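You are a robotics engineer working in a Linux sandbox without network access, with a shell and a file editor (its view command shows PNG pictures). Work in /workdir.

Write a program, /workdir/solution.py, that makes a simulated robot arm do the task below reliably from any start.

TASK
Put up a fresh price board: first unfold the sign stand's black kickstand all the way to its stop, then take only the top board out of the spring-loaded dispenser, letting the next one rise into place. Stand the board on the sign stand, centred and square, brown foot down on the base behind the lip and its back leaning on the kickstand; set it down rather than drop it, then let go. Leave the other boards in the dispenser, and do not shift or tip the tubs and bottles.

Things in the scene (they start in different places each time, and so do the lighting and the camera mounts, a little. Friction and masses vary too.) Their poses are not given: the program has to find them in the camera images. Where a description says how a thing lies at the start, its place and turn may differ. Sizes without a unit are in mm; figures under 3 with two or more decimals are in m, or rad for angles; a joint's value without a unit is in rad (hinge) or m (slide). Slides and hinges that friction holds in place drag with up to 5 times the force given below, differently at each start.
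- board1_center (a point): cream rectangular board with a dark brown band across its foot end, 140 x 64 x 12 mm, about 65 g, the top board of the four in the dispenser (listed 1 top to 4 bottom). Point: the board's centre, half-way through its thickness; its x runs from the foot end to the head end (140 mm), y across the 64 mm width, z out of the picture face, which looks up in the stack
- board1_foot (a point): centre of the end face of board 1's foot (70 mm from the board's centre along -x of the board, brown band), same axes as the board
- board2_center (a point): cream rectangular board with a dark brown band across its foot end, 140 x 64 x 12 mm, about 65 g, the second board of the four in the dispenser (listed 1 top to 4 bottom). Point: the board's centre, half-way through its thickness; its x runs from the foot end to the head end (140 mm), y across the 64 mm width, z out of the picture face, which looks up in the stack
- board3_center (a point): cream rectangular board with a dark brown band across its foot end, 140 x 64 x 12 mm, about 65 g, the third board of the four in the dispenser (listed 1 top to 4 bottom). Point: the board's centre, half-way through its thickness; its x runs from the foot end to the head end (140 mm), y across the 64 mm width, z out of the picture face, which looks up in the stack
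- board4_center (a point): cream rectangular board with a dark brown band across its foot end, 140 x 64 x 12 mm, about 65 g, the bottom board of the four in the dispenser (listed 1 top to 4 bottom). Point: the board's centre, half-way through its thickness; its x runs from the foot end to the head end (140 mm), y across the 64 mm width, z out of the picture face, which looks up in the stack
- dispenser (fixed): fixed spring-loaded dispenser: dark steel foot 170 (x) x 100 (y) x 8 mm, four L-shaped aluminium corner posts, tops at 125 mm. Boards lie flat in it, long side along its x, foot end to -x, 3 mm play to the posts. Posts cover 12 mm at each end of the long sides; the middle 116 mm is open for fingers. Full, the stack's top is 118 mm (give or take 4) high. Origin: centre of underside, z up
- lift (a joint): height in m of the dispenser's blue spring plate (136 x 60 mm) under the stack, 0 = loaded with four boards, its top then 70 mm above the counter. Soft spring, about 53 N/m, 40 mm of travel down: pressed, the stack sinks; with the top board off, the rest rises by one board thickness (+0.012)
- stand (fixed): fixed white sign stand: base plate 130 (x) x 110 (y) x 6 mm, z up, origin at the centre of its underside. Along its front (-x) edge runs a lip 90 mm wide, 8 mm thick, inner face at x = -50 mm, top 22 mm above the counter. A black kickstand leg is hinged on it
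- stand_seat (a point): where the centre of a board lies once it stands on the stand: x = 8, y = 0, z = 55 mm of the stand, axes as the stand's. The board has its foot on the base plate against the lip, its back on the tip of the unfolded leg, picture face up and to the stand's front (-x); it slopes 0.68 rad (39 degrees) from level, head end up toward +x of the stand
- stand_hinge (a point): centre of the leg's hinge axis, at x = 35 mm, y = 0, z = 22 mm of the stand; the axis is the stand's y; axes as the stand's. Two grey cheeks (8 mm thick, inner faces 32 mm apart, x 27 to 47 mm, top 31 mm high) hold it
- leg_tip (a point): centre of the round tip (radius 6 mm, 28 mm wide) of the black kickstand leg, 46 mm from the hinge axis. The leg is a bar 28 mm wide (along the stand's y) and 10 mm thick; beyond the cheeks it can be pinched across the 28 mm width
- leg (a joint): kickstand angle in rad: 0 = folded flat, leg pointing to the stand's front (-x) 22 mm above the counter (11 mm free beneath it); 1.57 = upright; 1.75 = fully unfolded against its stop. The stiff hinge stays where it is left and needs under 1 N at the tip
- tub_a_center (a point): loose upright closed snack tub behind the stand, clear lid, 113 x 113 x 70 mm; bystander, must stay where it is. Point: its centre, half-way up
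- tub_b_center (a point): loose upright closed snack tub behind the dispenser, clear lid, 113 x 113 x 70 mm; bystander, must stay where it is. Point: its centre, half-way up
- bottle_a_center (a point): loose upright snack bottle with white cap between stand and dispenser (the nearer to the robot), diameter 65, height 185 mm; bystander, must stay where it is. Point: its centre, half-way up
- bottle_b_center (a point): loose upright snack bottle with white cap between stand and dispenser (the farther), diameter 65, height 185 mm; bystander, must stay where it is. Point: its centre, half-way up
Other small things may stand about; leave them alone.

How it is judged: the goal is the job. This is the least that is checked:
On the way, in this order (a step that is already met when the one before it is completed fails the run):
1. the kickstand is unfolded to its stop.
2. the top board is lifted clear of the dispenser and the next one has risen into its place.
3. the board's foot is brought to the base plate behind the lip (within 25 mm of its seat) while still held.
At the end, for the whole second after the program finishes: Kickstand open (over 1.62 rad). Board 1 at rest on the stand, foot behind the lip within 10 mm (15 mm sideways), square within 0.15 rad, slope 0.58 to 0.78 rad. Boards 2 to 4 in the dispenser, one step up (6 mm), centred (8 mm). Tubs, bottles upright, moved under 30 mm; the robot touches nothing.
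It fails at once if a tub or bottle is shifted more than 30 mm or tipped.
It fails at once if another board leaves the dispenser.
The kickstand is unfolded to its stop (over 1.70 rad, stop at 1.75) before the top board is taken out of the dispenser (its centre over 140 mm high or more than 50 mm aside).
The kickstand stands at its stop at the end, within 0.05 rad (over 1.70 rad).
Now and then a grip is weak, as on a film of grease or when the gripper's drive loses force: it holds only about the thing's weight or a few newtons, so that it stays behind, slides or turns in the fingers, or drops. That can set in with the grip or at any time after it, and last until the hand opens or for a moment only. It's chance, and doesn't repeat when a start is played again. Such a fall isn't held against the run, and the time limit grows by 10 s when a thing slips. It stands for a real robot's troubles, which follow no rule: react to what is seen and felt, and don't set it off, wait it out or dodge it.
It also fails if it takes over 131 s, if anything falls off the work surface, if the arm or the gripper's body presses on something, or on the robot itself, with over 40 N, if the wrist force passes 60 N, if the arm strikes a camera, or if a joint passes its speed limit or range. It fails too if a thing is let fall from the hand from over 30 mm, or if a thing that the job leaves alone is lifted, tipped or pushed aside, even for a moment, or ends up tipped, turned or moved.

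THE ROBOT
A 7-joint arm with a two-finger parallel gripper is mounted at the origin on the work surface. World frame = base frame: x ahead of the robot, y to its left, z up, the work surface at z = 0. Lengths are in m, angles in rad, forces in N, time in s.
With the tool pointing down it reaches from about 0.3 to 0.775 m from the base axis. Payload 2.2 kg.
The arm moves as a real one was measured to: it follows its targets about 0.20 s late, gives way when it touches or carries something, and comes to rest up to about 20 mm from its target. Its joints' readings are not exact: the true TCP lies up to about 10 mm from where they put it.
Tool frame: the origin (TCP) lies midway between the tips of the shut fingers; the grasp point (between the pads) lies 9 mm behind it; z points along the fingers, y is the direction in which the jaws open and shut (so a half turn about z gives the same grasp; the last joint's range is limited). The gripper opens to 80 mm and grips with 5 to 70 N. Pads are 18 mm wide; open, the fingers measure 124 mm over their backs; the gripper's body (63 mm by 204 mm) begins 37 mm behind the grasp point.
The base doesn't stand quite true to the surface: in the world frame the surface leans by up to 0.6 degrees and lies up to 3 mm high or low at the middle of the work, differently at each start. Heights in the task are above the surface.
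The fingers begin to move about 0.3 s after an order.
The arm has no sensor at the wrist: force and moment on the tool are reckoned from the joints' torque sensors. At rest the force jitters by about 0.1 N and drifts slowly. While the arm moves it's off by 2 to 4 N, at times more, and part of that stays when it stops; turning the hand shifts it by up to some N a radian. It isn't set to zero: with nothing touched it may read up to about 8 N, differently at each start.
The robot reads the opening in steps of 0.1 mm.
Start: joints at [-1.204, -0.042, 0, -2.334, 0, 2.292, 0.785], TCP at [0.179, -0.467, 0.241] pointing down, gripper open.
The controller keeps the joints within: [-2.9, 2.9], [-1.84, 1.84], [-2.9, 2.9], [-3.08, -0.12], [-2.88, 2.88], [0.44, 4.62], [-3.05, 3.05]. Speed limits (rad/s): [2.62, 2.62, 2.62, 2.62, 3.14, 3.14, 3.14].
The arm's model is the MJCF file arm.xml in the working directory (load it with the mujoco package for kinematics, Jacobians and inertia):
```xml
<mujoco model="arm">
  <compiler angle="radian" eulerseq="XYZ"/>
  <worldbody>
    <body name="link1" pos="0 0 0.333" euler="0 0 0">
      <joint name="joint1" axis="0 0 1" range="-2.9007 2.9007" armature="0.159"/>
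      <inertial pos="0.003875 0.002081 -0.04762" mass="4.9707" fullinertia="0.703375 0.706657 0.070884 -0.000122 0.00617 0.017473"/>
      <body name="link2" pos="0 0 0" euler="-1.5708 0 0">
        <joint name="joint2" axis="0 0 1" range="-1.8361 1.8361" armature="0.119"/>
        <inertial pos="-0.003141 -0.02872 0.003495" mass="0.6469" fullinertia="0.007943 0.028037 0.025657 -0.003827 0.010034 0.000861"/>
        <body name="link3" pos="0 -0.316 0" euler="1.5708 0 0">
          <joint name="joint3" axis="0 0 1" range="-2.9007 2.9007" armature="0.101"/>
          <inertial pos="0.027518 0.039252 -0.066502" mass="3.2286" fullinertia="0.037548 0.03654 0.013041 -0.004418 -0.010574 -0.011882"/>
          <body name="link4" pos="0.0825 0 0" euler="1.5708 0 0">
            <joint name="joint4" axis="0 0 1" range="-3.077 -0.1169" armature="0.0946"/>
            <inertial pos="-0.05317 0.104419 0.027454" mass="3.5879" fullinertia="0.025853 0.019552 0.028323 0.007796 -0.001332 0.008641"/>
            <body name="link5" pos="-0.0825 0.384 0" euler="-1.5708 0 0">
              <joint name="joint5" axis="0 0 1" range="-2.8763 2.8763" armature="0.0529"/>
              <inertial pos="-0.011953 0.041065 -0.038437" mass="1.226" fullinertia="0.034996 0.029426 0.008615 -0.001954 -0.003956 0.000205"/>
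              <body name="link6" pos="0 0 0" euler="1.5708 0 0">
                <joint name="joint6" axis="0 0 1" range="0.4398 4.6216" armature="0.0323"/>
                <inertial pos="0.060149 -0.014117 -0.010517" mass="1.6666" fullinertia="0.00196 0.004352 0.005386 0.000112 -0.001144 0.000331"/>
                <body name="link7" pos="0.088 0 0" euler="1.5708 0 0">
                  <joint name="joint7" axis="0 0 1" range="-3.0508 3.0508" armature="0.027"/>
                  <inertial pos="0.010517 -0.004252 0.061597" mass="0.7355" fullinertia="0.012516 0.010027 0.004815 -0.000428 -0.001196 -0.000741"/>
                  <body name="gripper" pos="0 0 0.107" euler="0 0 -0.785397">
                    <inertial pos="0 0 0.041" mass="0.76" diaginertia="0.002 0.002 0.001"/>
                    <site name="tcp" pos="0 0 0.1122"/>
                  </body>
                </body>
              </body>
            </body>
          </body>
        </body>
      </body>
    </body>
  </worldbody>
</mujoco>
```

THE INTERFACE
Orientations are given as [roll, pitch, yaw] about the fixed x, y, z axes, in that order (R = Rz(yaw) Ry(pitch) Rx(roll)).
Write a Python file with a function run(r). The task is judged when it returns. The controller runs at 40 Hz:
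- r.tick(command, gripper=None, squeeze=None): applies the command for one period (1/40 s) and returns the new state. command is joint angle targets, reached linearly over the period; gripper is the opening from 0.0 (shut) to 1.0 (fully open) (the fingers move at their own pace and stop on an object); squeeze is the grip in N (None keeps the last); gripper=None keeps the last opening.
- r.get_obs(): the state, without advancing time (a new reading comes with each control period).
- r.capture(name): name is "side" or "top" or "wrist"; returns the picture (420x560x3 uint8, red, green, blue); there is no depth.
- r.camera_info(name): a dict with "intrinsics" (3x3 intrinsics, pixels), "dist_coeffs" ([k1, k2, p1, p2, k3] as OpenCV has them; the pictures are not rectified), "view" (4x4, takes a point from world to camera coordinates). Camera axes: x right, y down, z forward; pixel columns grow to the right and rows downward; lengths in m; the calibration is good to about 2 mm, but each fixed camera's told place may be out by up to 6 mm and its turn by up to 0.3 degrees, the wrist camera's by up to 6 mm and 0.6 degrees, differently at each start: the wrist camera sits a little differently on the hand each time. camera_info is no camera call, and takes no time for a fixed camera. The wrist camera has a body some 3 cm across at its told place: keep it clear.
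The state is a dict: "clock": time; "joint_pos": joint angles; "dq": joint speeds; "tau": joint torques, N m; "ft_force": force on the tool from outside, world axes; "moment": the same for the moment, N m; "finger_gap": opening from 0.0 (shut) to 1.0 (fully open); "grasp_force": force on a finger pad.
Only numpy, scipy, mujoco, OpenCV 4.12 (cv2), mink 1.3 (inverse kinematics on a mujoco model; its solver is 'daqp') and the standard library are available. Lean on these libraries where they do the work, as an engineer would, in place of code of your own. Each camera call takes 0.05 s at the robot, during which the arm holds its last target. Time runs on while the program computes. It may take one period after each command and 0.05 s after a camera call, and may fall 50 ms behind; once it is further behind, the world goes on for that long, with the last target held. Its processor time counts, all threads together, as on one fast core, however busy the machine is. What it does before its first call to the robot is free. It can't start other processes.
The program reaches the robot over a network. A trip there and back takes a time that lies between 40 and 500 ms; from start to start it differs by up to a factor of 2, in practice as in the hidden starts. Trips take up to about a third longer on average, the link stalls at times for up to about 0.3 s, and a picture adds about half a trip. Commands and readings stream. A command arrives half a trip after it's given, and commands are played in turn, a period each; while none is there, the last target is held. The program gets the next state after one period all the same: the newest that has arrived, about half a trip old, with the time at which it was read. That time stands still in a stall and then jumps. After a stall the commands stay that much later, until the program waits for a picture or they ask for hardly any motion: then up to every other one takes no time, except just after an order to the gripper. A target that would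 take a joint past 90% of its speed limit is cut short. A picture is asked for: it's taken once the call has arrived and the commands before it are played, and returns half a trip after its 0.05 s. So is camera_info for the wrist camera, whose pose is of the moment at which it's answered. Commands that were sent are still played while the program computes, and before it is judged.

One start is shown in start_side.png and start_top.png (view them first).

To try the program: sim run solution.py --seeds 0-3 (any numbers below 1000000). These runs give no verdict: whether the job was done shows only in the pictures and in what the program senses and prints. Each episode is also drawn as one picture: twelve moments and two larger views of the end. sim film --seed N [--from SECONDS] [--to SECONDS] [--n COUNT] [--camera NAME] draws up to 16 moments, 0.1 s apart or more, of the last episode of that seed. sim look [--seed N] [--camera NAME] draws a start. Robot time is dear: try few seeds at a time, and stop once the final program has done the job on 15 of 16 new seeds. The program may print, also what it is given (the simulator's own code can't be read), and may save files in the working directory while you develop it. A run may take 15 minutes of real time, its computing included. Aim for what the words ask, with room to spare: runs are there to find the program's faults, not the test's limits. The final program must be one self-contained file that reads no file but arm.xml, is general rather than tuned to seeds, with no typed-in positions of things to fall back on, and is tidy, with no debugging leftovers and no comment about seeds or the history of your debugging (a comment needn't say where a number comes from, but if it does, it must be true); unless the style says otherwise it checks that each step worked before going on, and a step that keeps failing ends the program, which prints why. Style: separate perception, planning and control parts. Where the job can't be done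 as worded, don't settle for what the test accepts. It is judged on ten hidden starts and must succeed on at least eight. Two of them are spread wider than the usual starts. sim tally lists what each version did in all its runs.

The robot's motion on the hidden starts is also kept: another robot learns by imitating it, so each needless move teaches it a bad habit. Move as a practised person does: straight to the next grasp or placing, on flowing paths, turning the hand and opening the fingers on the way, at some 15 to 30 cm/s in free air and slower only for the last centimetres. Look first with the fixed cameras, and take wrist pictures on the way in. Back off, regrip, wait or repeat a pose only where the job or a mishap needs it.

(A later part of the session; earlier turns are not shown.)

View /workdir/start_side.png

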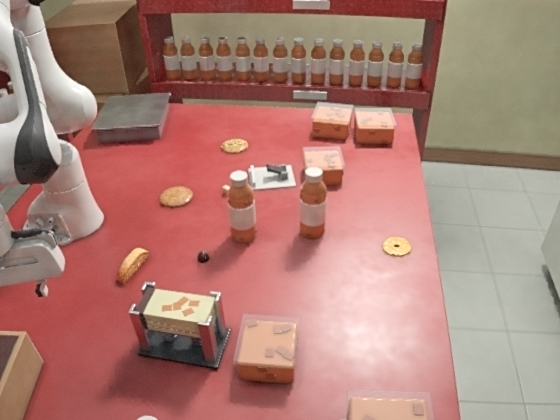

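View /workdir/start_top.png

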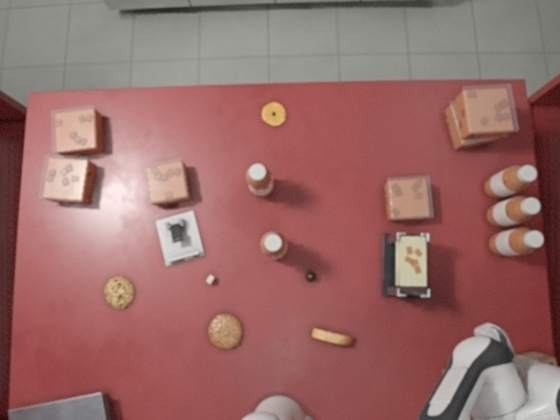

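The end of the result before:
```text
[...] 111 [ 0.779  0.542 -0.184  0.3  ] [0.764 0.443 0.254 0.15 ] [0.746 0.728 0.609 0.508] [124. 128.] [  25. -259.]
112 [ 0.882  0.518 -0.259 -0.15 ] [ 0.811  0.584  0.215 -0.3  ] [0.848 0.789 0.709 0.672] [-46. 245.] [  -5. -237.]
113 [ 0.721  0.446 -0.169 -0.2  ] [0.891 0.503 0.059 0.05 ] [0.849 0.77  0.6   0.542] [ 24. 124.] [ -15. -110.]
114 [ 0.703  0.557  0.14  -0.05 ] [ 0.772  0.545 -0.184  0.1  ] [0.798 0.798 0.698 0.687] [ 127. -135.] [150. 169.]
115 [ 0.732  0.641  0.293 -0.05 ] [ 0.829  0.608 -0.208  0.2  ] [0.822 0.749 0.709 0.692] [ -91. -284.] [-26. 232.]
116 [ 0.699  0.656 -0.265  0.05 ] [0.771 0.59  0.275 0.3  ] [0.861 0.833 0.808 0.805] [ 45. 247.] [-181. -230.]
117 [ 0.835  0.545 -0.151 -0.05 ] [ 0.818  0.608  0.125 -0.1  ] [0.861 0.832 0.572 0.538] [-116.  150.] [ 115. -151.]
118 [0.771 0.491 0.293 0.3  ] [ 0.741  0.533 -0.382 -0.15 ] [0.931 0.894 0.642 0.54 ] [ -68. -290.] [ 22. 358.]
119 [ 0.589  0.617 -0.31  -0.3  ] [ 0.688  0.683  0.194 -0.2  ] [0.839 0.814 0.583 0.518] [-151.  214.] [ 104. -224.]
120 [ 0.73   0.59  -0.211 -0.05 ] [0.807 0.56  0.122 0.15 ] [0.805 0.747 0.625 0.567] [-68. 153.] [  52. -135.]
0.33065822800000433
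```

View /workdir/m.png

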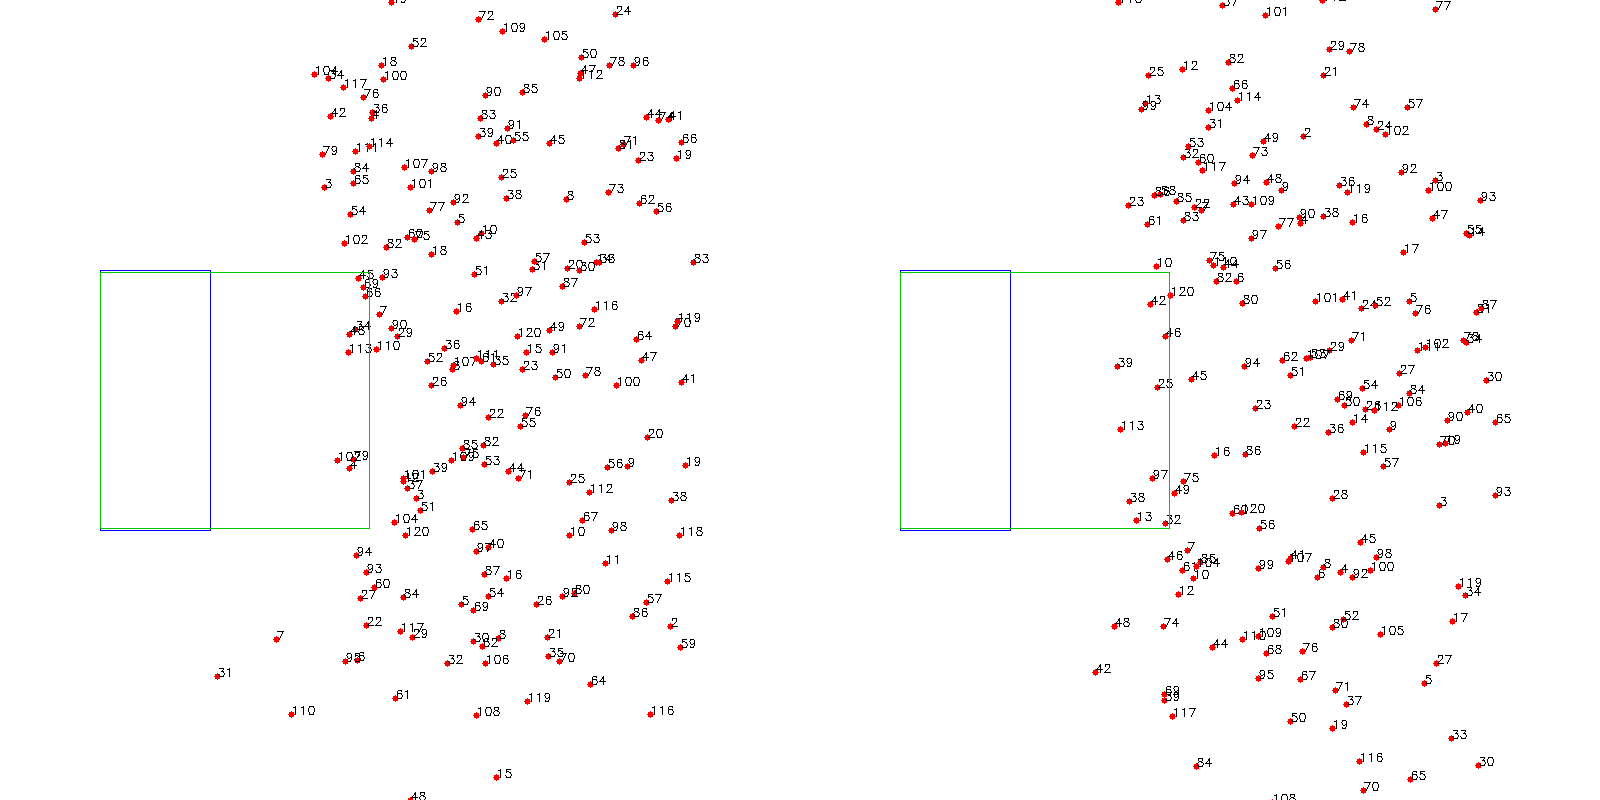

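```bash
cd /workdir; cat > an4.py <<'E'
import pickle,cv2,numpy as np,glob,mujoco
from scipy.signal import savgol_filter
np.set_printoptions(precision=3,suppress=True,linewidth=170)
m=mujoco.MjModel.from_xml_path('arm.xml');d=mujoco.MjData(m)
def terms(q,v,a):
    d.qpos[:]=q;d.qvel[:]=v;d.qacc[:]=a;mujoco.mj_inverse(m,d);full=d.qfrc_inverse.copy()
    d.qvel[:]=0;d.qacc[:]=0;mujoco.mj_inverse(m,d);g=d.qfrc_inverse.copy()
    jp=np.zeros((3,7));jr=np.zeros((3,7));mujoco.mj_jac(m,d,jp,jr,d.xpos[-1],m.nbody-1);jt=np.zeros((3,7));mujoco.mj_jacSite(m,d,jt,None,0)
    return full-g,g,jp,jr,jt
Kq=np.array([40,30,50,25,35,25,10.])
mv=lambda M,x:np.einsum('nij,nj->ni',M,x)
for k,f in enumerate(sorted(glob.glob('d/p_*'))):
    D=pickle.load(open(f,'rb')); L=D['log']
    C=np.array([l[0] for l in L]);Q=np.array([l[1]['joint_pos'] for l in L]);V=np.array([l[1]['dq'] for l in L]);t=np.array([l[1]['clock'] for l in L])
    cuts=[0]+sorted(set(p[4] for p in D['pics'])); tc=np.zeros(len(t));seg=np.zeros(len(t),int)
    for i,(a,b) in enumerate(zip(cuts[:-1],cuts[1:])): tc[a:b]=np.arange(b-a)/40+np.median(t[a:b]-np.arange(b-a)/40);seg[a:b]=i
    tu,iu=np.unique(t,return_index=True)
    Vu=np.array([np.interp(tc,tu,V[iu,j]) for j in range(7)]).T;Qu=np.array([np.interp(tc,tu,Q[iu,j]) for j in range(7)]).T
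    A=savgol_filter(Vu,7,2,deriv=1,delta=.025,axis=0)
    T=[terms(*x) for x in zip(Qu,Vu,A)]
    dyn=np.array([x[0] for x in T]);JR=np.array([x[3].T@x[3] for x in T]);JZ=np.array([x[2][2] for x in T]);JZ2=np.array([x[4][2] for x in T])
    for name,idx in(('flange',2),('tcp',4)):
      JP=np.array([x[idx].T@x[idx] for x in T])
      K=np.diag(Kq)+400*JP+15*JR; Dm=np.diag([5.8,7.4,5.4,6,3.3,2.4,1.3])+37*JP+2*JR
      Es=np.array([np.array([np.interp(tc-dl,tc,C[:,j]) for j in range(7)]).T-Qu for dl in np.arange(.3,.8,.005)])
      F=np.array([.43,.92,.44,.8,.81,.62,.41]);b=-4*JZ
      for it in range(4):
        res=np.array([((mv(K,E)-mv(Dm,Vu)-dyn-F*np.sign(Vu)+b)*(abs(Vu)>.015))**2 for E in Es]).sum(2)
        from scipy.ndimage import uniform_filter1d
        i=uniform_filter1d(res,60,axis=1).argmin(0);E=Es[i,np.arange(len(i))]
        X=[];Y=[]
        for j in range(7):
            s=(abs(Vu[:,j])>.015)&(res[i,np.arange(len(i))]<1.5)
            x=np.zeros((s.sum(),16));x[:,0]=-JZ[s,j];x[:,1]=-(JZ2-JZ)[s,j]
            x[:,2+j]=-np.sign(Vu[s,j]);x[:,9+j]=-Vu[s,j]
            X.append(x);Y.append((dyn-mv(K,E)+mv(37*JP+2*JR,Vu))[s,j])
        X=np.vstack(X);Y=np.concatenate(Y);c=np.linalg.lstsq(X,Y,rcond=None)[0]
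        F=c[2:9];b=-c[0]*JZ-c[1]*(JZ2-JZ);Dm=np.diag(c[9:])+37*JP+2*JR
      print(name,np.std(X@c-Y).round(3),c[:2],F,c[9:],.3+.005*np.percentile(i[abs(Vu).max(1)>.1],[10,50,90]))
E
python an4.py
python - <<'E'
import cv2,numpy as np,pickle
a=[cv2.resize(cv2.imread('/workdir/looks/top_%d.png'%i)[100:340,90:490],None,fx=2,fy=2,interpolation=cv2.INTER_CUBIC) for i in (13,68,15,89,108,61)]
cv2.imwrite('/workdir/m.png',np.vstack([np.hstack(a[i:i+2]) for i in range(0,6,2)]))
E
```

View /workdir/m.png

```text
flange 0.162 [3.619 4.03 ] [0.817 0.491 0.587 0.768 0.765 0.682 0.385] [ 4.943  8.243 -2.619  6.182  3.363  2.329  1.169] [0.45 0.46 0.47]
tcp 0.192 [ 4.118 12.879] [0.689 0.634 0.649 0.788 0.751 0.982 0.384] [ 5.256  6.96  -6.088  6.346  3.557  1.809  1.248] [0.45  0.455 0.46 ]
flange 0.172 [3.857 2.619] [0.769 0.884 0.294 1.033 0.822 0.689 0.409] [5.412 7.262 8.193 5.406 3.245 2.304 1.088] [0.43  0.44  0.535]
tcp 0.208 [ 4.33 10.31] [0.563 0.907 0.368 1.009 0.847 0.952 0.391] [ 5.719  6.068 13.965  6.073  3.271  1.804  1.191] [0.43  0.445 0.53 ]
```

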